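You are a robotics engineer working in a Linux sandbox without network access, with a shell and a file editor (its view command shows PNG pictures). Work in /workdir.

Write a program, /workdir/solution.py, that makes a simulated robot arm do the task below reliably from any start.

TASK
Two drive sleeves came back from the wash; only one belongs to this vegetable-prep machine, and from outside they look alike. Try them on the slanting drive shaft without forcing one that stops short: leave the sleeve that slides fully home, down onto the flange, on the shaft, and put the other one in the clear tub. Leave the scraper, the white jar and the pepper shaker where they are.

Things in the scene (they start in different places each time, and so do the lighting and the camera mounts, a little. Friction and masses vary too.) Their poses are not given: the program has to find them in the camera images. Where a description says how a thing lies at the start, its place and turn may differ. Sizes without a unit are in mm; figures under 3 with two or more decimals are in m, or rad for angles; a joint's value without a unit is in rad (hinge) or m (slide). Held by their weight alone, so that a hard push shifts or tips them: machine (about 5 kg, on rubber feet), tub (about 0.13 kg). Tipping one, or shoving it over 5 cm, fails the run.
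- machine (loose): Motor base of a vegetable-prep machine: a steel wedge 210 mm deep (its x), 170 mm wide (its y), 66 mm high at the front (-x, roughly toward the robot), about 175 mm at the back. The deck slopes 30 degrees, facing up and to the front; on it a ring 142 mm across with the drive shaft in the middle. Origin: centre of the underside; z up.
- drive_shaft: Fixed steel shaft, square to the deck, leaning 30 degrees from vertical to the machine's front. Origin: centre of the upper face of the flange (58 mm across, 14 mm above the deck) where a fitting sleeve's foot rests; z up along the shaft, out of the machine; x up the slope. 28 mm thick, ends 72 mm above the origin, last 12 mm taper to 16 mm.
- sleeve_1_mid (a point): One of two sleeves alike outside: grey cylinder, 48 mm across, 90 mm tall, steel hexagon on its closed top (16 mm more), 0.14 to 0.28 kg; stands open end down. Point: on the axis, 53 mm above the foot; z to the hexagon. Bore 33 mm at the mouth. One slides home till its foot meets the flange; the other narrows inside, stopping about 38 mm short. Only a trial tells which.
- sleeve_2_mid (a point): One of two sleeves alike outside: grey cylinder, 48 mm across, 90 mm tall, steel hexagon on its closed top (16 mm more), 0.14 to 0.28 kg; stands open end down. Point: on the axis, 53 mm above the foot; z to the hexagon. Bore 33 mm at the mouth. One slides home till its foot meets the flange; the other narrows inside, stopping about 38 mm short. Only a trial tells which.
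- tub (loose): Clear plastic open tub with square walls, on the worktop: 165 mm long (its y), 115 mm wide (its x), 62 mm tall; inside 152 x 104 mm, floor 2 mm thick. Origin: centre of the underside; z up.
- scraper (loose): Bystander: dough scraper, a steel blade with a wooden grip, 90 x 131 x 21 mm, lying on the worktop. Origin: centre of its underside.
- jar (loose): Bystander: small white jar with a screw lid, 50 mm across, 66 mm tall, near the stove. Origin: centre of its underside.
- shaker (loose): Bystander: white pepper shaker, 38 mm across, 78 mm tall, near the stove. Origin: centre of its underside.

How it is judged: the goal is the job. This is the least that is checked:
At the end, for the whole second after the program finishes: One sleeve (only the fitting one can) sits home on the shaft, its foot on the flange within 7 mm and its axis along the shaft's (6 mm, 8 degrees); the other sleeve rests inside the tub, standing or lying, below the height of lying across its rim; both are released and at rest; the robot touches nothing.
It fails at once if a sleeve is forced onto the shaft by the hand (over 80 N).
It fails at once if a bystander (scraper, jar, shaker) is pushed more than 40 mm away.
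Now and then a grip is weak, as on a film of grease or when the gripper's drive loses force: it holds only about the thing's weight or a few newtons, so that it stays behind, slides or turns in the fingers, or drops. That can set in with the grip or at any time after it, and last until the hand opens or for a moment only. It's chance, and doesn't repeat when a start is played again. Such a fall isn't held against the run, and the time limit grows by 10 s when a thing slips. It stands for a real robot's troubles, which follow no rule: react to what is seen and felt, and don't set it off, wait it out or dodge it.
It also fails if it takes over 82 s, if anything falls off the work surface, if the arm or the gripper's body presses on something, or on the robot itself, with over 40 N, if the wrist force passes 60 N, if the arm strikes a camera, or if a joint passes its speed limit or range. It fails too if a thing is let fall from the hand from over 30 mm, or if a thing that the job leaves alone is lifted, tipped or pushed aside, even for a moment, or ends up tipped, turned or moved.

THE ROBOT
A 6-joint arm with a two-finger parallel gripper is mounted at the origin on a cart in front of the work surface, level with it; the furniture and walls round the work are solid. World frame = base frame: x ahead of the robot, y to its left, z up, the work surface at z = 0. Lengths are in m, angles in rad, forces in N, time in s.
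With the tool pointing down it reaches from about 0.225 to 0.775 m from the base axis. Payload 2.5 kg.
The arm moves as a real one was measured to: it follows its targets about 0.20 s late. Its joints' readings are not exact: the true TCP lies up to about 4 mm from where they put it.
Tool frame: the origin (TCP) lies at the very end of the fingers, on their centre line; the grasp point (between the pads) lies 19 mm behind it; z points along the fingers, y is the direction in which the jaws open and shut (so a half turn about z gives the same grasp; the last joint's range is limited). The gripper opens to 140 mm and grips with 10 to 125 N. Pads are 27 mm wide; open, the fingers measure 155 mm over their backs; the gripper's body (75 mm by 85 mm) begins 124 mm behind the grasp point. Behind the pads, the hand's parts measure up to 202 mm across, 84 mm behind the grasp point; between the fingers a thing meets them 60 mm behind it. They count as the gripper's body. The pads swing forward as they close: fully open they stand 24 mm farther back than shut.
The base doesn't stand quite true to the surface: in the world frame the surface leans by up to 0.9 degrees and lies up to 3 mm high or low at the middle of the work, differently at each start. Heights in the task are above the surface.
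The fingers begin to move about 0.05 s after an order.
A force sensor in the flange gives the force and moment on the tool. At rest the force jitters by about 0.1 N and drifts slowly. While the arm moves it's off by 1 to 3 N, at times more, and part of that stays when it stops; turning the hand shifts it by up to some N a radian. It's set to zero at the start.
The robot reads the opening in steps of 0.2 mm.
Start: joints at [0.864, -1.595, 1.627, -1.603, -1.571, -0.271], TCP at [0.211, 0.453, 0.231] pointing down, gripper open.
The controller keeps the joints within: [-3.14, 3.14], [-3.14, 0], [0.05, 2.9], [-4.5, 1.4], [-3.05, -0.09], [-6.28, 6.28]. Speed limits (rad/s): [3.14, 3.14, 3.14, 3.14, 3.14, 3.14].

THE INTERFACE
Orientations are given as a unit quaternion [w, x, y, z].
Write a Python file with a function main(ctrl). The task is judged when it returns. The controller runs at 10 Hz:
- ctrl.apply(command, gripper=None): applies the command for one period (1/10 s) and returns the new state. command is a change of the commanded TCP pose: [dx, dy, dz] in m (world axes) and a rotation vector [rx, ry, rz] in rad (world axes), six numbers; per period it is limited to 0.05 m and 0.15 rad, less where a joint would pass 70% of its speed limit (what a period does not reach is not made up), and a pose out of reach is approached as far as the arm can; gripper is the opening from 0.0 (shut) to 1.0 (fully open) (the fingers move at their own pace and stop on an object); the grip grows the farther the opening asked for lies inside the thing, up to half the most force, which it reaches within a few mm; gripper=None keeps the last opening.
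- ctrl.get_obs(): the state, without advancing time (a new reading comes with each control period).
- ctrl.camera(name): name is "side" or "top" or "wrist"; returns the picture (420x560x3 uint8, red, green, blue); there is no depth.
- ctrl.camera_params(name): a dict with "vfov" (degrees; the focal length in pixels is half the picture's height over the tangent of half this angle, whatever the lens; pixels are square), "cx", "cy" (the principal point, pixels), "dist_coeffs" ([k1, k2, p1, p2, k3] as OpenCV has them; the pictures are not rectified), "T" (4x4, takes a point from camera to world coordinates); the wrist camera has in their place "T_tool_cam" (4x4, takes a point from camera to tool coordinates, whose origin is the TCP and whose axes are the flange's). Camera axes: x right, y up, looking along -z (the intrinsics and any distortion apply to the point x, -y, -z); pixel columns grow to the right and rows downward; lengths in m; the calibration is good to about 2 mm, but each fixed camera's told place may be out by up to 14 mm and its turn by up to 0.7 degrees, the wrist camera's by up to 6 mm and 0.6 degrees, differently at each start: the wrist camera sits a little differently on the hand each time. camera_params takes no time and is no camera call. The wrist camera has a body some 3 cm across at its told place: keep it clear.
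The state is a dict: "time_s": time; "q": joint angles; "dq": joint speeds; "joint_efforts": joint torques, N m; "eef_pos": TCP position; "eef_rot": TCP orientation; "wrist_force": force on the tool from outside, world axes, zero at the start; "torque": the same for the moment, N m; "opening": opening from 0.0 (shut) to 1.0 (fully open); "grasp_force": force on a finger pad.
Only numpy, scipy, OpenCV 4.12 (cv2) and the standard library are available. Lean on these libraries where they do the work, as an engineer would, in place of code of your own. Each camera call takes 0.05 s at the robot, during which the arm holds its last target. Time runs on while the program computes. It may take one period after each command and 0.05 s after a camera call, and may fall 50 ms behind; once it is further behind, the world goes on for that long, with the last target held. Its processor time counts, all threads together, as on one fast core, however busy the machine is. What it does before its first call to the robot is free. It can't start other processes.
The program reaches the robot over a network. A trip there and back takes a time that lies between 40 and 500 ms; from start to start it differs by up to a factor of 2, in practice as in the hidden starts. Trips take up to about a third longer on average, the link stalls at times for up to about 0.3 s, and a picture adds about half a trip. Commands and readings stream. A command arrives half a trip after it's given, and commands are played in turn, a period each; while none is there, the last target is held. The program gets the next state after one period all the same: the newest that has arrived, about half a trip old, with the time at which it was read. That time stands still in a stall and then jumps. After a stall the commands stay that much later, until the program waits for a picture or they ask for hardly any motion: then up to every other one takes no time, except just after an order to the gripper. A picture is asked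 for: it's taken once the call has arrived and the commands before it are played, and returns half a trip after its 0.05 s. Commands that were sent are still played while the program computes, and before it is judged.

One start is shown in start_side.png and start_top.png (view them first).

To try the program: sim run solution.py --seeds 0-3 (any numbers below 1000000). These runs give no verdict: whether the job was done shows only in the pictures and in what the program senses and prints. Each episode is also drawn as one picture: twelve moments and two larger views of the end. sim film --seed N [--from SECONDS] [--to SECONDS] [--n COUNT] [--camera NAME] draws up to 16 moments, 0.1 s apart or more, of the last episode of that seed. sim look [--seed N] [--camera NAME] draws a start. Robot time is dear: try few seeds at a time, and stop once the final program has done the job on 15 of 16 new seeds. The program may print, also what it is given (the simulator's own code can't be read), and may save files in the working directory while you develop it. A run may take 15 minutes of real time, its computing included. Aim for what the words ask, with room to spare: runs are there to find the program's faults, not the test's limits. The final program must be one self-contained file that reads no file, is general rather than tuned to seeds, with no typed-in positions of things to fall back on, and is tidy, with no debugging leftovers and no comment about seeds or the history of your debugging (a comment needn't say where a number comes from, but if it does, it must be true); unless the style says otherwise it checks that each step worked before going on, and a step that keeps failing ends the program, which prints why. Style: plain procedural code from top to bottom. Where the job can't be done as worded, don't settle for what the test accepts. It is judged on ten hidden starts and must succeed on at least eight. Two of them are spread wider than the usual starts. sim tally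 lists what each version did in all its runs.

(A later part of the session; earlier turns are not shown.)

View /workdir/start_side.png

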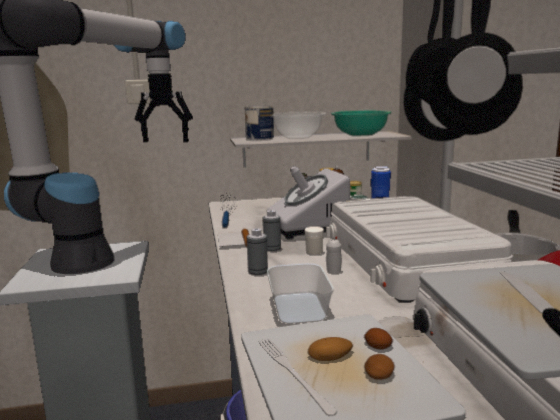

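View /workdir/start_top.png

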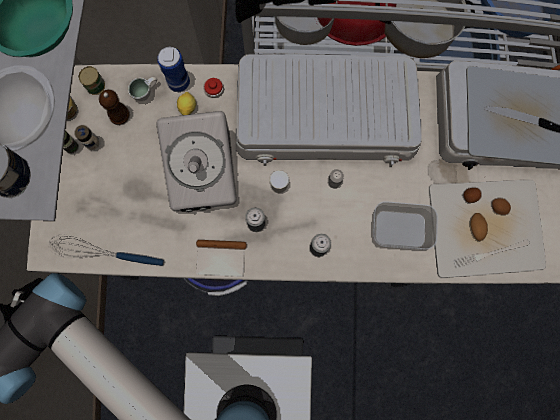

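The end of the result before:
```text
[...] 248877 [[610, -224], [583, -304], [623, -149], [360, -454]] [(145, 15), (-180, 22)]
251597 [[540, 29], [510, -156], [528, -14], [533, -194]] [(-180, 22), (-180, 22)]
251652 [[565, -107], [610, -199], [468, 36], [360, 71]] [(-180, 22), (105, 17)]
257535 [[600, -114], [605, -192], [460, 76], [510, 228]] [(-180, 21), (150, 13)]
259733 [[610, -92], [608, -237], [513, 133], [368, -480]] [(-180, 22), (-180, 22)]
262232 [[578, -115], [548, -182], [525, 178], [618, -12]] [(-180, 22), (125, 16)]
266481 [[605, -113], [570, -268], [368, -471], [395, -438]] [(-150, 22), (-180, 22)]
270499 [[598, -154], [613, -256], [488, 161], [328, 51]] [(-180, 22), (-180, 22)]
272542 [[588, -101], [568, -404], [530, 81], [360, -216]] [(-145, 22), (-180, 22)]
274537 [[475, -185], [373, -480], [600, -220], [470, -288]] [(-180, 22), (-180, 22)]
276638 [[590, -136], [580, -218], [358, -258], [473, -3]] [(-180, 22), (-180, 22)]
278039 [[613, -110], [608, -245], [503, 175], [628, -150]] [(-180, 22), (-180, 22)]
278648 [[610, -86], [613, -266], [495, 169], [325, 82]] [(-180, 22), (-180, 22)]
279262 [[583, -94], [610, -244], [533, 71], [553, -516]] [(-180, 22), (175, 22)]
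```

```bash
cd /workdir && wc -l solution.py && python3 -c "import ast;ast.parse(open('solution.py').read())" && md5sum solution.py && time sim run solution.py --seeds 200-207
```

```bash
cd /workdir && cat solution.py
```

```text
1006 solution.py
3afb1c45add10f66b063ae5165650d08  solution.py
seed 200: ran (38.7 s, 3.33 s of it while the program computed)
  peaks (forces smoothed over 0.04 s; joint_speed as a share of its limit): {'wrist_N': 18.27, 'joint_speed': 0.42}
  printed:
    trial: home
    done: one sleeve is home on the shaft, the other is in the tub
seed 201: ran (37.8 s, 3.12 s of it while the program computed)
  peaks (forces smoothed over 0.04 s; joint_speed as a share of its limit): {'wrist_N': 16.05, 'joint_speed': 0.32}
  printed:
    trial: home
    done: one sleeve is home on the shaft, the other is in the tub
seed 202: ran (46.84 s, 3.48 s of it while the program computed)
  peaks (forces smoothed over 0.04 s; joint_speed as a share of its limit): {'wrist_N': 21.38, 'joint_speed': 0.36}
  printed:
    trial: short
    trial: home
    done: one sleeve is home on the shaft, the other is in the tub
seed 203: ran (49.36 s, 3.77 s of it while the program computed)
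  peaks (forces smoothed over 0.04 s; joint_speed as a share of its limit): {'wrist_N': 20.65, 'joint_speed': 0.34}
  printed:
    trial: short
    trial: home
    done: one sleeve is home on the shaft, the other is in the tub
seed 204: ran (49.33 s, 3.21 s of it while the program computed)
  peaks (forces smoothed over 0.04 s; joint_speed as a share of its limit): {'wrist_N': 21.33, 'joint_speed': 0.37}
  printed:
    trial: short
    trial: home
    done: one sleeve is home on the shaft, the other is in the tub
seed 205: ran (38.73 s, 3.35 s of it while the program computed)
  peaks (forces smoothed over 0.04 s; joint_speed as a share of its limit): {'wrist_N': 16.89, 'joint_speed': 0.34}
  printed:
    trial: home
    done: one sleeve is home on the shaft, the other is in the tub
seed 206: ran (49.09 s, 3.59 s of it while the program computed)
  peaks (forces smoothed over 0.04 s; joint_speed as a share of its limit): {'wrist_N': 19.13, 'joint_speed': 0.36}
  printed:
    trial: short
    trial: home
    done: one sleeve is home on the shaft, the other is in the tub
seed 207: ran (47.22 s, 4.55 s of it while the program computed)
  peaks (forces smoothed over 0.04 s; joint_speed as a share of its limit): {'wrist_N': 19.2, 'joint_speed': 0.43}
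  printed:
    trial: home
    the sleeve didn't come up with the hand
    done: one sleeve is home on the shaft, the other is in the tub
seed 200 drawn, picture: /workdir/pics/film_50_200.png
seed 201 drawn, picture: /workdir/pics/film_50_201.png
seed 202 drawn, picture: /workdir/pics/film_50_202.png
seed 203 drawn, picture: /workdir/pics/film_50_203.png
seed 204 drawn, picture: /workdir/pics/film_50_204.png
seed 205 drawn, picture: /workdir/pics/film_50_205.png
seed 206 drawn, picture: /workdir/pics/film_50_206.png
seed 207 drawn, picture: /workdir/pics/film_50_207.png
8 run

real	5m45.864s
user	0m0.048s
sys	0m0.019s
```

```text
"""Try two drive sleeves on a slanting shaft; leave the one that fits, put the other in the tub.

Things are found by matching their outlines to the pictures: roughly with the top camera, exactly
with the wrist camera, which is first calibrated on the fingers. Poses are 4x4 matrices, lengths
are in m and angles in rad. A sleeve's origin is the centre of its foot, with z to the hexagon;
`held` always means a sleeve's pose in the tool frame.
"""
import cv2
import numpy as np
from scipy.ndimage import maximum_filter, uniform_filter1d
from scipy.optimize import least_squares
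from scipy.spatial.transform import Rotation, Slerp

SLEEVE_RADIUS = 0.0239
SLEEVE_LENGTH = 0.090
SHAFT_LENGTH = 0.072
SHAFT_LEAN = np.radians(30)
FLANGE_HEIGHT = 0.134       # above the worktop
SHORT_GAP = 0.038           # between the flange and the foot of the wrong sleeve
GAP_TOLERANCE = 0.008       # of a gap as the camera sees it, which is 1 to 4 mm too wide

FULL_WIDTH = 0.140          # openings of the hand
CLEAR_WIDTH = 0.061
GRIP_WIDTH = 0.0472
GRIP_FORCE = 18.0           # N; light, so that a blocked sleeve slides before it is forced
GRIP_STIFFNESS = 12000.0    # N per m that the opening is asked to lie inside the sleeve

TOUCH_FORCE = 6.0           # N; counts as contact
BUMP_FORCE = 25.0           # N; ends a free move
TOUCH_LEAD = 0.002          # most that the target may run ahead of the hand near a contact
FREE_SPEED = 0.38           # m/s
CARRY_SPEED = 0.28          # m/s
TURN_SPEED = 1.1            # rad/s
HOVER = 0.105               # the hand stops this far before a grasp to look
MAX_ATTEMPTS = 5            # grasps of one sleeve

# How far off a first guess of a sleeve's pose may be: along its x, y, z and about them.
STANDING_SLACK = [0.003, 0.003, 0.004, 0.005, 0.005, 1e-4]
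LYING_SLACK = [0.005, 0.005, 0.005, 0.1, 0.05, 1e-4]
HELD_SLACK = [0.003, 0.001, 0.004, 0.01, 0.05, 1e-4]

WORK_AREA = (0.28, 0.76, -0.60, 0.50)   # x and y limits of the search, about the arm's reach
CANVAS = (640, 480)                     # size of a rectified picture
FLIP = np.diag([1.0, -1.0, -1.0, 1.0])  # half a turn about x


# ---------------------------------------------------------------- poses

def pose(rotation, position):
    matrix = np.eye(4)
    matrix[:3, :3] = rotation.as_matrix()
    matrix[:3, 3] = position
    return matrix


def shift(x=0.0, y=0.0, z=0.0):
    matrix = np.eye(4)
    matrix[:3, 3] = x, y, z
    return matrix


def turn(axis, angle):
    return pose(Rotation.from_euler(axis, angle), 0)


def transform(matrix, points):
    return points @ matrix[:3, :3].T + matrix[:3, 3]


def relative(frame, other):
    return np.linalg.inv(frame) @ other


def heading(matrix):
    """Turn about the vertical, taken from the y axis, which stays level when the thing leans."""
    return np.arctan2(-matrix[0, 1], matrix[1, 1])


def middle(sleeve_pose):
    return transform(sleeve_pose, np.array([0, 0, 0.053]))


def is_lying(sleeve_pose):
    return abs(sleeve_pose[2, 2]) < 0.7


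def is_side_grasp(held):
    return abs(held[2, 2]) < 0.5


def gap_on_shaft(shaft, sleeve_pose):
    """How far the sleeve's foot is from the flange; None if the sleeve isn't on the shaft."""
    x, y, z = relative(shaft, sleeve_pose)[:3, 3]
    return z if np.hypot(x, y) < 0.012 and -0.01 < z < SHAFT_LENGTH else None


def grid(x, y, z, spacing):
    """Offsets of shape (nx, ny, nz, 3) over three (low, high) ranges."""
    axes = [np.arange(low, high + spacing / 2, spacing) for low, high in (x, y, z)]
    return np.stack(np.meshgrid(*axes, indexing="ij"), axis=-1)


def square(half, spacing):
    return grid((-half, half), (-half, half), (0, 0), spacing)


# A sleeve's pose when it lies along x with its middle over the origin.
LYING = shift(-0.053, 0, SLEEVE_RADIUS) @ turn("y", np.pi / 2)


# ---------------------------------------------------------------- outlines
# An outline has one row per edge point: position, tangent, and which side is the brighter one
# (+1 to the right of the tangent, which is outside a circle seen from +z; -1 left; 0 either).

def segment(start, end, count, bright):
    start, end = np.array(start, float), np.array(end, float)
    points = start + np.linspace(0.1, 0.9, count)[:, None] * (end - start)
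    tangent = (end - start) / np.linalg.norm(end - start)
    return np.c_[points, np.tile(tangent, (count, 1)), np.full(count, bright)]


def arc(radius, z, angles, bright):
    cos, sin, one = np.cos(angles), np.sin(angles), np.ones(len(angles))
    return np.c_[radius * cos, radius * sin, z * one, -sin, cos, 0 * one, bright * one]


def circle(radius, z, count, bright):
    return arc(radius, z, np.linspace(0, 2 * np.pi, count, endpoint=False), bright)


def placed(matrix, edges):
    return np.c_[transform(matrix, edges[:, :3]), edges[:, 3:6] @ matrix[:3, :3].T, edges[:, 6]]


def rounded_box(half_x, half_y, radius, z, bright):
    x, y = half_x - radius, half_y - radius
    sides = np.vstack([segment((half_x, -y, z), (half_x, y, z), 7, bright),
                       segment((x, half_y, z), (-x, half_y, z), 5, bright)])
    corners = arc(radius, z, np.radians([25, 65, 115, 155]), bright)
    corners[:, :2] += np.sign(corners[:, :2]) * [x, y]
    half = np.vstack([sides, corners])
    return np.vstack([half, placed(turn("z", np.pi), half)])


SCREWS = np.vstack([placed(turn("z", angle) @ shift(x=0.045), circle(0.0035, -0.0115, 10, 1))
                    for angle in np.radians([0, 120, 240])])
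RING = np.vstack([circle(0.072, -0.003, 24, 1), circle(0.064, -0.006, 32, -1), SCREWS[::2]])
SCREWS_AND_TIP = np.vstack([SCREWS, circle(0.008, SHAFT_LENGTH, 16, -1)])
TUB = np.vstack([rounded_box(0.0555, 0.0803, 0.0285, 0.062, 1),
                 rounded_box(0.0443, 0.0657, 0.0207, 0.002, -1)])
SLEEVE_FACE = np.vstack([circle(0.0187, 0.091, 18, -1), circle(0.0039, 0.106, 14, 1)])
SLEEVE_TOP = np.vstack([circle(0.0243, 0.088, 16, 1), SLEEVE_FACE])
STOVE_KNOBS = [shift(-0.147, 0.16), shift(-0.147, -0.16)]
STOVE = np.vstack([rounded_box(0.122, 0.231, 0.025, 0.1, 0)]
                  + [placed(knob, circle(0.019, 0.064, 10, 0)) for knob in STOVE_KNOBS])
JAR = circle(0.024, 0.065, 24, -1)
SHAKER = np.vstack([circle(0.019, 0.064, 20, 0), circle(0.013, 0.074, 10, -1)])


def sleeve_outline(eye):
    """The edges of a sleeve that can be seen from `eye`, a point in the sleeve's frame."""
    distance = max(np.hypot(eye[0], eye[1]), 1.01 * SLEEVE_RADIUS)
    half = np.arccos(SLEEVE_RADIUS / distance)
    near = np.linspace(-0.85, 0.85, 11) * half
    end_on = eye[2] > SLEEVE_LENGTH + distance
    if end_on:
        edges = [circle(0.0234, 0.089, 24, 0), SLEEVE_FACE]
    else:
        edges = [arc(0.0234, 0.0895, near, 0), segment((0, -0.012, 0.106), (0, 0.012, 0.106), 6, 0)]
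        edges += [segment((0, y, 0.093), (0, y, 0.106), 6, 0) for y in (-0.0122, 0.0122)]
    if distance > 1.5 * SLEEVE_RADIUS:
        x, y = SLEEVE_RADIUS * np.cos(half), SLEEVE_RADIUS * np.sin(half)
        edges += [segment((x, -y, 0.088), (x, -y, 0), 12, 1), segment((x, y, 0), (x, y, 0.088), 12, 1),
                  arc(SLEEVE_RADIUS, 0.001, near if eye[2] > 0 else near + np.pi, 1)]
        for z in (0.0792,) if end_on else (0.0792, 0.0135):      # dark grooves, at least 2 pixels wide
            spread = max(0.0009, 0.002 * (distance ** 2 + (eye[2] - z) ** 2) / (distance - 0.02))
            edges += [arc(0.0235, z + spread, near, -1), arc(0.0235, z - spread, near, 1)]
    return placed(turn("z", np.arctan2(eye[1], eye[0])), np.vstack(edges))


def fingertip(width):
    """Where the fingers end along the tool's z: they swing back as they open."""
    return -0.024 * (width / FULL_WIDTH) ** 2.3


def finger_outline(width):
    tip, edges = fingertip(width), []
    for side in (1, -1):
        inner, outer = side * width / 2, side * (width / 2 + 0.0067)
        corners = [(0.013, outer, tip - 0.03), (0.013, outer, tip), (0.013, inner, tip),
                   (-0.013, inner, tip), (-0.013, inner, tip - 0.03)]
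        edges += [segment(a, b, 10, side) for a, b in zip(corners, corners[1:])]
    return np.vstack(edges)


# ---------------------------------------------------------------- pictures

def make_view(picture, params, camera_pose):
    """A rectified grey picture with its pinhole model and a mask of the usable pixels.

    Everything sought is grey or white, so strongly coloured clutter is masked out.
    """
    height, width = picture.shape[:2]
    focal = height / 2 / np.tan(np.radians(params["vfov"]) / 2)
    lens = np.array([[focal, 0, params["cx"]], [0, focal, params["cy"]], [0, 0, 1]])
    pinhole = np.array([[focal, 0, CANVAS[0] / 2], [0, focal, CANVAS[1] / 2], [0, 0, 1]])
    u, v = cv2.initUndistortRectifyMap(lens, np.asarray(params["dist_coeffs"], float), None,
                                       pinhole, CANVAS, cv2.CV_32FC1)
    grey = cv2.transform(picture.astype(np.float32), np.full((1, 3), 1 / 3))
    colourful = cv2.inRange(cv2.cvtColor(picture, cv2.COLOR_RGB2HSV), (0, 160, 45), (180, 255, 255))
    colourful = cv2.dilate(cv2.medianBlur(colourful, 5), np.ones((5, 5), np.uint8))
    return {"grey": cv2.remap(grey, u, v, cv2.INTER_LINEAR, borderMode=cv2.BORDER_REPLICATE),
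            "usable": cv2.remap(np.float32(colourful[1:-1, 1:-1] == 0), u - 1, v - 1, cv2.INTER_NEAREST),
            "projection": pinhole @ np.linalg.inv(camera_pose @ FLIP)[:3],
            "eye": camera_pose[:3, 3]}


def project(view, points):
    rays = points @ view["projection"][:, :3].T + view["projection"][:, 3]
    return rays[..., :2] / rays[..., 2:]


def sample(image, pixels):
    return cv2.remap(image, np.float32(pixels), None, cv2.INTER_LINEAR)


def mask_out(view, points):
    hull = cv2.convexHull(np.int32(project(view, points)))
    cv2.fillConvexPoly(view["usable"], hull, 0)


def mask_fingers(view, hand, width):
    tip, inner = fingertip(width), width / 2
    for side in (1, -1):
        for half, thickness, front, back in ((0.0145, 0.008, 0.001, -0.065), (0.016, 0.028, -0.045, -0.12)):
            corners = [(x, side * y, tip + z) for x in (-half, half) for y in (inner, inner + thickness)
                       for z in (front, back)]
            mask_out(view, transform(hand, np.array(corners)))


def visible_edges(view, outline, where):
    """The outline in the thing's own frame; some outlines depend on the viewpoint."""
    return outline(transform(np.linalg.inv(where), view["eye"])) if callable(outline) else outline


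def trace(view, edges):
    """Pixels of the edge points, and unit normals pointing to the right of the tangents."""
    pixels = project(view, edges[:, :3])
    along = project(view, edges[:, :3] + 1e-4 * edges[:, 3:6]) - pixels
    along /= np.linalg.norm(along, axis=1, keepdims=True) + 1e-12
    return pixels, np.c_[-along[:, 1], along[:, 0]]


def edge_field(view, blur):
    """Per pixel: the brightness gradient, saturated so shadow hardly matters, and the mask."""
    level = np.log(cv2.GaussianBlur(view["grey"], (0, 0), blur) + 20)
    dx, dy = cv2.Sobel(level, -1, 1, 0, scale=1 / 8), cv2.Sobel(level, -1, 0, 1, scale=1 / 8)
    weight = view["usable"] / (cv2.magnitude(dx, dy) + 0.032 / blur)
    return cv2.merge([dx * weight, dy * weight, view["usable"]])


def match_map(view, field, edges, offsets):
    """For each offset of the edges: their summed agreement with the picture, and how many show."""
    matrix = view["projection"]
    flat = offsets.reshape(-1, 3)
    normals = np.float32(trace(view, placed(shift(*flat.mean(0)), edges))[1])
    points = np.float32(edges[:, :3] @ matrix[:, :3].T + matrix[:, 3])
    moves = np.float32(matrix[:, :3] @ flat.T)
    depth = points[:, 2:] + moves[2]
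    u, v = [((points[:, i, None] + moves[i]) / depth).reshape(len(edges) * len(offsets), -1) for i in (0, 1)]
    dx, dy, shown = [part.reshape(len(edges), -1) for part in cv2.split(cv2.remap(field, u, v, cv2.INTER_LINEAR))]
    across = dx * normals[:, :1] + dy * normals[:, 1:]
    along = dy * normals[:, :1] - dx * normals[:, 1:]
    bright = np.float32(edges[:, 6:])
    agreement = np.where(bright == 0, abs(across), across * bright) - 0.5 * abs(along)
    return agreement.sum(0).reshape(offsets.shape[:3]), shown.sum(0).reshape(offsets.shape[:3])


def search(views, outline, poses, offsets, blur=0.8, count=1, avoid=()):
    """The best (score, pose) pairs among the poses shifted by the offsets, off `avoid`'s (pose, radius)."""
    fields = [edge_field(view, blur) for view in views]
    centre = shift(*offsets.reshape(-1, 3).mean(0))
    scores = []
    for base in poses:
        total, shown = 0, 0
        for view, field in zip(views, fields):
            edges = placed(base, visible_edges(view, outline, centre @ base))
            agreement, seen = match_map(view, field, edges, offsets)
            if len(views) > 1:      # the views needn't agree to the last cell
                agreement = 0.2 * agreement + 0.8 * maximum_filter(agreement, 3)
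            total, shown = total + agreement, shown + seen
        scores.append((total / np.maximum(shown, 0.9 * len(edges) * max(len(views) - 1, 1))).ravel())
    scores = np.array(scores)
    places = np.array(poses)[:, None, :2, 3] + offsets.reshape(-1, 3)[:, :2]
    found = []
    for _ in range(count):
        for other, radius in [*avoid, *[(where, 0.04) for _, where in found]]:
            scores[np.linalg.norm(places - other[:2, 3], axis=2) < radius] = -1
        i, k = np.unravel_index(scores.argmax(), scores.shape)
        found.append((scores[i, k], shift(*offsets.reshape(-1, 3)[k]) @ poses[i]))
    return found


def nearest_edges(view, edges, reach):
    """For each edge point, the likeliest brightness step within `reach` pixels along its normal."""
    pixels, normals = trace(view, edges)
    steps = np.arange(-reach - 1, reach + 1.1, 0.5)
    profile = sample(view["grey"], pixels[:, None] + steps[:, None] * normals[:, None])
    slope = profile[:, 2:] - profile[:, :-2]
    slope = np.where(edges[:, 6:] == 0, abs(slope), slope * edges[:, 6:])
    contrast = (slope / (profile[:, 1:-1] + 20))[:, 1:-1]
    before, here, after, steps = slope[:, :-2], slope[:, 1:-1], slope[:, 2:], steps[2:-2]
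    is_peak = (here >= after) & (here > before) & (contrast > 0.025)
    merit = is_peak * np.minimum(contrast, 0.25) * np.exp(-0.5 * (steps / reach) ** 2)
    exact = steps + 0.25 * (before - after) / np.minimum(before - 2 * here + after, -1e-6)
    offset = exact[np.arange(len(edges)), merit.argmax(1)]
    shown = sample(view["usable"], pixels[None])[0] > 0.99
    return pixels + offset[:, None] * normals, normals, shown & (merit.max(1) > 0), shown


def refine(views, outline, guess, slack, reaches=(5, 3, 2), pivot=(0, 0, 0)):
    """Fit the outline to the pictures; returns the pose and the share of its edges that were met.

    `slack` is how far off the guess is likely to be: along its x, y, z and about them, round `pivot`.
    """
    frame, back, slack = guess @ shift(*pivot), shift(*-np.array(pivot)), np.array(slack)
< truncated lines 327-695 >
...ne, arm["start"], FREE_SPEED)
    before, after = scene["top"], look_from_top(arm["ctrl"])
    darker = np.log((before["grey"] + 20) / (after["grey"] + 20))
    darker = cv2.GaussianBlur(darker - np.median(darker), (0, 0), 5)
    places = grid(WORK_AREA[:2], WORK_AREA[2:], (0.03, 0.03), 0.005)[:, :, 0]
    change = sample(darker, project(before, places))
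    other = other_sleeve(scene, sleeve)
    change[np.linalg.norm((places - middle(other["pose"]))[..., :2], axis=2) < 0.045] = 0
    for _ in range(3):
        best = np.unravel_index(change.argmax(), change.shape)
        point = places[best] if change[best] > 0.08 else middle(sleeve["spot"])
        change[np.linalg.norm(places - point, axis=2) < 0.08] = 0
        if np.linalg.norm((point - middle(scene["shaft"]))[:2]) < 0.08:
            travel(arm, scene, scene["shaft"] @ shift(z=0.19) @ FLIP, FREE_SPEED, CLEAR_WIDTH)
            where = sleeve_on_shaft(look(arm), scene["shaft"])
        else:
            views = []
            for dy in (0.05, -0.05):
                above = shift(point[0] - 0.04, point[1] + dy, 0.285) @ turn("y", -0.2) @ FLIP
                travel(arm, scene, above, FREE_SPEED, FULL_WIDTH)
                views.append(look(arm))
            where = sleeve_near(views, point, 0.05)
        if where is not None and np.linalg.norm(middle(where) - middle(other["pose"])) > 0.03:
            return where
    raise RuntimeError("the sleeve that fell can't be found")


# ---------------------------------------------------------------- handling a sleeve

END_GRASP = shift(z=0.045) @ FLIP   # a sleeve gripped from its top, in the tool frame
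SIDE_DEPTH = 0.013                  # how far the fingers reach past the axis of a lying sleeve


def other_sleeve(scene, sleeve):
    return next(entry for entry in scene["sleeves"] if entry is not sleeve)


def is_in_tub(scene, sleeve_pose):
    x, y, z = transform(np.linalg.inv(scene["tub"]), middle(sleeve_pose))
    return abs(x) < 0.04 and abs(y) < 0.064 and z < 0.07


def obstacles(scene, sleeve):
    """Everything that stands near the worktop besides this sleeve, as rows of x, y, radius, height."""
    rows = scene["clutter"] + box_rows(scene["tub"], 0.058, 0.083, 0.062)
    rows += box_rows(scene["shaft"] @ shift(x=0.02), 0.11, 0.087, 0.175)
    for z in (0.02, 0.045, 0.07):
        x, y, height = transform(other_sleeve(scene, sleeve)["pose"], np.array([0, 0, z]))
        rows.append((x, y, SLEEVE_RADIUS, height + SLEEVE_RADIUS))
    return np.array(rows)


def finger_room(hand, things):
    """The least distance from the open fingers of a hand that points down to the things, up to 22 mm."""
    things = things[things[:, 3] > hand[2, 3]]
    local = abs((things[:, :2] - hand[:2, 3]) @ hand[:2, :2])
    thickness = np.interp(things[:, 3] - hand[2, 3], [0.045, 0.058, 0.08], [0.0075, 0.018, 0.032])
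    outside = np.c_[local[:, 0] - 0.015, local[:, 1] - CLEAR_WIDTH / 2 - thickness]
    distances = np.linalg.norm(np.maximum(outside, 0), axis=1) + np.minimum(outside.max(1), 0)
    return min((distances - things[:, 2]).min(), 0.022)


def grasp_pose(scene, sleeve):
    """The hand's pose for taking the sleeve, and the sleeve's pose in the tool frame then."""
    where = sleeve["pose"]
    if gap_on_shaft(scene["shaft"], where) is not None:
        lean, _ = Rotation.align_vectors(where[:3, 2], scene["shaft"][:3, 2])
        aligned = pose(lean * Rotation.from_matrix(scene["shaft"][:3, :3]), where[:3, 3])
        return aligned @ np.linalg.inv(END_GRASP), END_GRASP
    options = []    # hand, sleeve in the tool frame, and a small penalty for straying from the usual
    if is_lying(where):
        yaw, slope = np.arctan2(where[1, 2], where[0, 2]), np.arcsin(where[2, 2])
        for z in np.arange(0.02, 0.076, 0.005):
            on_axis = transform(where, np.array([0, 0, z]))
            hand = shift(*on_axis) @ turn("z", yaw) @ FLIP @ shift(z=SIDE_DEPTH)
            held = shift(z=-SIDE_DEPTH) @ turn("y", slope - np.pi / 2) @ FLIP @ shift(z=-z)
            options.append((hand, held, 0.2 * abs(z - 0.05)))
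    else:
        for yaw in np.radians(np.arange(-90, 91, 5)):
            hand = shift(*where[:3, 3]) @ turn("z", yaw) @ np.linalg.inv(END_GRASP)
            options.append((hand, END_GRASP, 0.004 * abs(yaw)))
    things = obstacles(scene, sleeve)
    hand, held, _ = max(options, key=lambda option: finger_room(option[0], things) - option[2])
    if finger_room(hand, things) < -0.004:
        raise RuntimeError("there is no room for the fingers beside a sleeve")
    return hand, held


def has_slipped(held, before):
    return np.linalg.norm(middle(held) - middle(before)) > 0.006 or held[:3, 2] @ before[:3, 2] < np.cos(0.12)


def reach_down(arm, hand, careful):
    """Bring the open fingers round a sleeve; if `careful`, by feel at the end. False if they met something."""
    if not careful:
        return move(arm, [hand @ shift(z=-0.085), hand], 0.13)
    return (move(arm, [hand @ shift(z=-0.095), hand @ shift(z=-0.02)], 0.06)
            and not feel_along(arm, hand[:3, 2], 0.002, 0.02))


def pick_up(arm, scene, sleeve):
    """Take the sleeve and lift it a little; returns its pose in the tool frame.

    On a failure the hand is left open and clear, and None is returned.
    """
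    hand, _ = grasp_pose(scene, sleeve)
    if not np.allclose(hand @ shift(z=-HOVER), arm["target"], atol=0.02):
        travel(arm, scene, hand @ shift(z=-HOVER), FREE_SPEED, CLEAR_WIDTH)
    view, before = look(arm), sleeve["pose"]
    if gap_on_shaft(scene["shaft"], before) is not None:
        where = sleeve["pose"] = sleeve_on_shaft(view, scene["shaft"])
    else:
        where = sleeve["pose"] = sleeve_at(view, before)
    if where is None:
        return None
    if np.linalg.norm(middle(where) - middle(before)) > 0.02 or where[:3, 2] @ before[:3, 2] < 0.95:
        print("the sleeve has moved since it was last seen")
        return None
    hand, expected = grasp_pose(scene, sleeve)
    if not reach_down(arm, hand, is_side_grasp(expected)):
        print("a finger met something beside the sleeve")
        fingers = transform(hand, np.array([(0, side * CLEAR_WIDTH / 2, 0) for side in (1, -1)]))
        scene["clutter"] += [(x, y, 0.002, z + 0.03) for x, y, z in fingers]
    elif close_hand(arm):
        move(arm, [hand @ shift(z=-0.02)], 0.1)
        held = sleeve_in_hand(arm, look(arm), expected)
        if held is not None and not has_slipped(held, expected):
            return held
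        print("the sleeve didn't come up with the hand")
        if held is not None:
            lifted = max((hand_pose(arm) @ held - where)[:3, 3] @ -hand[:3, 2], 0)
            feel_along(arm, hand[:3, 2], lifted - 0.003, lifted)
    open_hand(arm)
    move(arm, [hand @ shift(z=-HOVER)], 0.2)
    return None


def bring(arm, scene, goal, held):
    """Carry the sleeve to a pose; returns its pose in the tool frame there (None if lost) and the view."""
    travel(arm, scene, goal @ np.linalg.inv(held), CARRY_SPEED)
    view = look(arm)
    return sleeve_in_hand(arm, view, held), view


def set_down(arm, scene, spot, held):
    """Stand or lay the sleeve on a level spot and let go; returns its pose, or None if it is lost."""
    rest = spot @ turn("z", np.pi / 2) @ LYING if is_side_grasp(held) else spot
    held, _ = bring(arm, scene, shift(z=0.115) @ rest, held)
    if held is not None:
        route = [shift(z=z) @ rest @ np.linalg.inv(held) for z in (0.1, 0.02)]
        if not move(arm, route, 0.14) and not has_dropped(arm):
            raise RuntimeError("something is in the way where the sleeve was to be set down")
        held = sleeve_in_hand(arm, look(arm), held)
    if held is None:
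        return None
    height = max((hand_pose(arm) @ held - rest)[2, 3], 0)
    feel_along(arm, np.array([0, 0, -1.0]), height - 0.007, height + 0.008)
    let_go(arm)
    return sleeve_at(look(arm), rest)


def line_up(arm, scene, held):
    """Bring the sleeve to the shaft's end, on its axis.

    Returns its pose in the tool frame (None if it is lost) and whether it is fit for a trial.
    """
    roll = turn("z", np.radians(120) if is_side_grasp(held) else 0)     # such a hand has to come sideways
    now, view = bring(arm, scene, scene["shaft"] @ shift(z=SHAFT_LENGTH + 0.05) @ roll, held)
    if now is None or now[:3, 2] @ held[:3, 2] < np.cos(0.3):
        return now, False
    body = np.vstack([circle(0.026, z, 12, 0)[:, :3] for z in (0, 0.1)])
    mask_out(view, transform(hand_pose(arm) @ now, body))
    shaft, support = refine([view], SCREWS, scene["shaft"], [0.002, 0.002, 0.001, 0.002, 0.002, 0.003], (4, 2))
    if support > 0.75:
        scene["shaft"] = shaft
    arrived = move(arm, [scene["shaft"] @ shift(z=SHAFT_LENGTH + 0.006) @ roll @ np.linalg.inv(now)], 0.12)
    if arrived and not has_slipped(now, held):
        return now, True
    print("the sleeve has moved in the fingers")
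    held, now = now, sleeve_in_hand(arm, look(arm), now)
    return now, arrived and now is not None and not has_slipped(now, held)


def slide_on(arm, scene, held):
    """Feed the sleeve down the shaft. Returns "home", "short", "slipped" or "jammed", and its pose in the hand."""
    down, stops, touches = -scene["shaft"][:3, 2], 0, 0
    gap, touched = relative(scene["shaft"], arm["target"] @ held)[2, 3], False
    for _ in range(8):
        way = gap - (SHORT_GAP if gap > SHORT_GAP - 0.004 else 0)
        if touched:     # back off and feel again: a true stop comes twice, a snag gives way
            move(arm, [shift(*-0.002 * down) @ arm["target"]], 0.05)
            touched = feel_along(arm, down, 0, 0.01)
        else:
            touched = feel_along(arm, down, way - 0.004, way + 0.008)
        before, held = held, sleeve_in_hand(arm, look(arm), held)
        if held is None:
            return "slipped", None
        gap = relative(scene["shaft"], hand_pose(arm) @ held)[2, 3]
        at_flange, at_stop = gap < GAP_TOLERANCE, abs(gap - SHORT_GAP) < GAP_TOLERANCE
        if touched and at_flange:
            return "home", held
        if (at_flange or at_stop) and np.linalg.norm(middle(held) - middle(before)) > 0.005:
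            return "slipped", held
        stops = stops + 1 if touched and at_stop else 0
        touches += touched
        if stops == 2:
            return "short", held
        if touches == 4:
            break
    return "jammed", held


def try_on(arm, scene, sleeve, held):
    """Try the held sleeve on the shaft. Returns its pose in the tool frame if the hand still has it."""
    for _ in range(2):
        held, ready = line_up(arm, scene, held)
        if held is None:
            sleeve["pose"] = None
        if not ready:
            return held
        outcome, held = slide_on(arm, scene, held)
        print("trial:", outcome)
        if outcome in ("home", "slipped"):
            let_go(arm)
            sleeve["pose"] = sleeve_on_shaft(look(arm), scene["shaft"])
            return None
        if outcome == "short":
            sleeve["fits"] = False
        held = draw_off(arm, scene, sleeve, held)
        if held is None or outcome == "short":
            return held
    raise RuntimeError("the sleeve keeps jamming on the shaft")


def draw_off(arm, scene, sleeve, held):
    """Draw the sleeve off the shaft; returns its pose in the tool frame, or None if it stayed behind."""
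    up = scene["shaft"][:3, 2]
    gap = relative(scene["shaft"], hand_pose(arm) @ held)[2, 3]
    for goal in (SHAFT_LENGTH - 0.014, SHAFT_LENGTH + 0.02):
        if goal < gap + 0.005:
            continue
        moved = move(arm, [shift(*(goal - gap) * up) @ arm["target"]], 0.08)
        now, gap = sleeve_in_hand(arm, look(arm), held), goal
        if not moved or now is None or has_slipped(now, held):
            print("the sleeve didn't come off the shaft with the hand")
            if now is not None:     # still between the pads: put it back on its stop before opening
                way = max(relative(scene["shaft"], hand_pose(arm) @ now)[2, 3] - SHORT_GAP, 0)
                feel_along(arm, -up, way - 0.004, way)
            let_go(arm)
            sleeve["pose"] = sleeve_on_shaft(look(arm), scene["shaft"])
            return None
    return now


def judge(scene, sleeve):
    """Update what is known from where a released sleeve has come to rest.

    One that sticks part way on the shaft may merely be cocked, so that says nothing about its fit.
    """
    other = other_sleeve(scene, sleeve)
    gap = gap_on_shaft(scene["shaft"], sleeve["pose"])
    if gap is not None and gap < GAP_TOLERANCE and sleeve["pose"][:3, 2] @ scene["shaft"][:3, 2] > np.cos(0.1):
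        sleeve["fits"], sleeve["done"] = True, True
    elif sleeve["fits"] is False and is_in_tub(scene, sleeve["pose"]):
        sleeve["done"] = True
    if sleeve["fits"]:
        other["fits"] = False
        other["done"] = is_in_tub(scene, other["pose"])
    if sleeve["fits"] is False and other["fits"] is False:
        raise RuntimeError("neither sleeve slides home")


def next_sleeve(scene):
    """A sleeve that blocks the shaft comes first, a lying one last, else the one nearer the shaft."""
    waiting = [sleeve for sleeve in scene["sleeves"] if not sleeve["done"]]
    return min(waiting, default=None, key=lambda sleeve: (
        gap_on_shaft(scene["shaft"], sleeve["pose"]) is None, is_lying(sleeve["pose"]),
        np.linalg.norm((sleeve["pose"] - scene["shaft"])[:2, 3])))


def sort_sleeves(arm, scene):
    """Try each sleeve and put it where it belongs; one that slips is found and taken up again."""
    while (sleeve := next_sleeve(scene)) is not None:
        sleeve["attempts"] += 1
        if sleeve["attempts"] > MAX_ATTEMPTS:
            raise RuntimeError(f"a sleeve still isn't in its place after {MAX_ATTEMPTS} attempts")
        on_shaft = gap_on_shaft(scene["shaft"], sleeve["pose"]) is not None
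        held = pick_up(arm, scene, sleeve)
        if held is not None and on_shaft:
            held = draw_off(arm, scene, sleeve, held)
        if held is not None and sleeve["fits"] is None:
            held = try_on(arm, scene, sleeve, held)
        if held is not None:
            spot = scene["tub"] @ shift(z=0.002) if sleeve["fits"] is False else sleeve["spot"]
            sleeve["pose"] = set_down(arm, scene, spot, held)
        if sleeve["pose"] is None:
            print("lost the sleeve; looking for it")
            sleeve["pose"] = find_dropped(arm, scene, sleeve)
        judge(scene, sleeve)


def main(ctrl):
    arm = {"ctrl": ctrl, "lens": ctrl.camera_params("wrist"), "gripping": False}
    arm["start"] = arm["target"] = hand_pose(arm)
    try:
        scene = {"top": look_from_top(ctrl)}
        scene["shaft"] = find_shaft(arm, scene["top"])
        survey(arm, scene)
        sort_sleeves(arm, scene)
        print("done: one sleeve is home on the shaft, the other is in the tub")
    except RuntimeError as error:
        print("stopped:", error)
```

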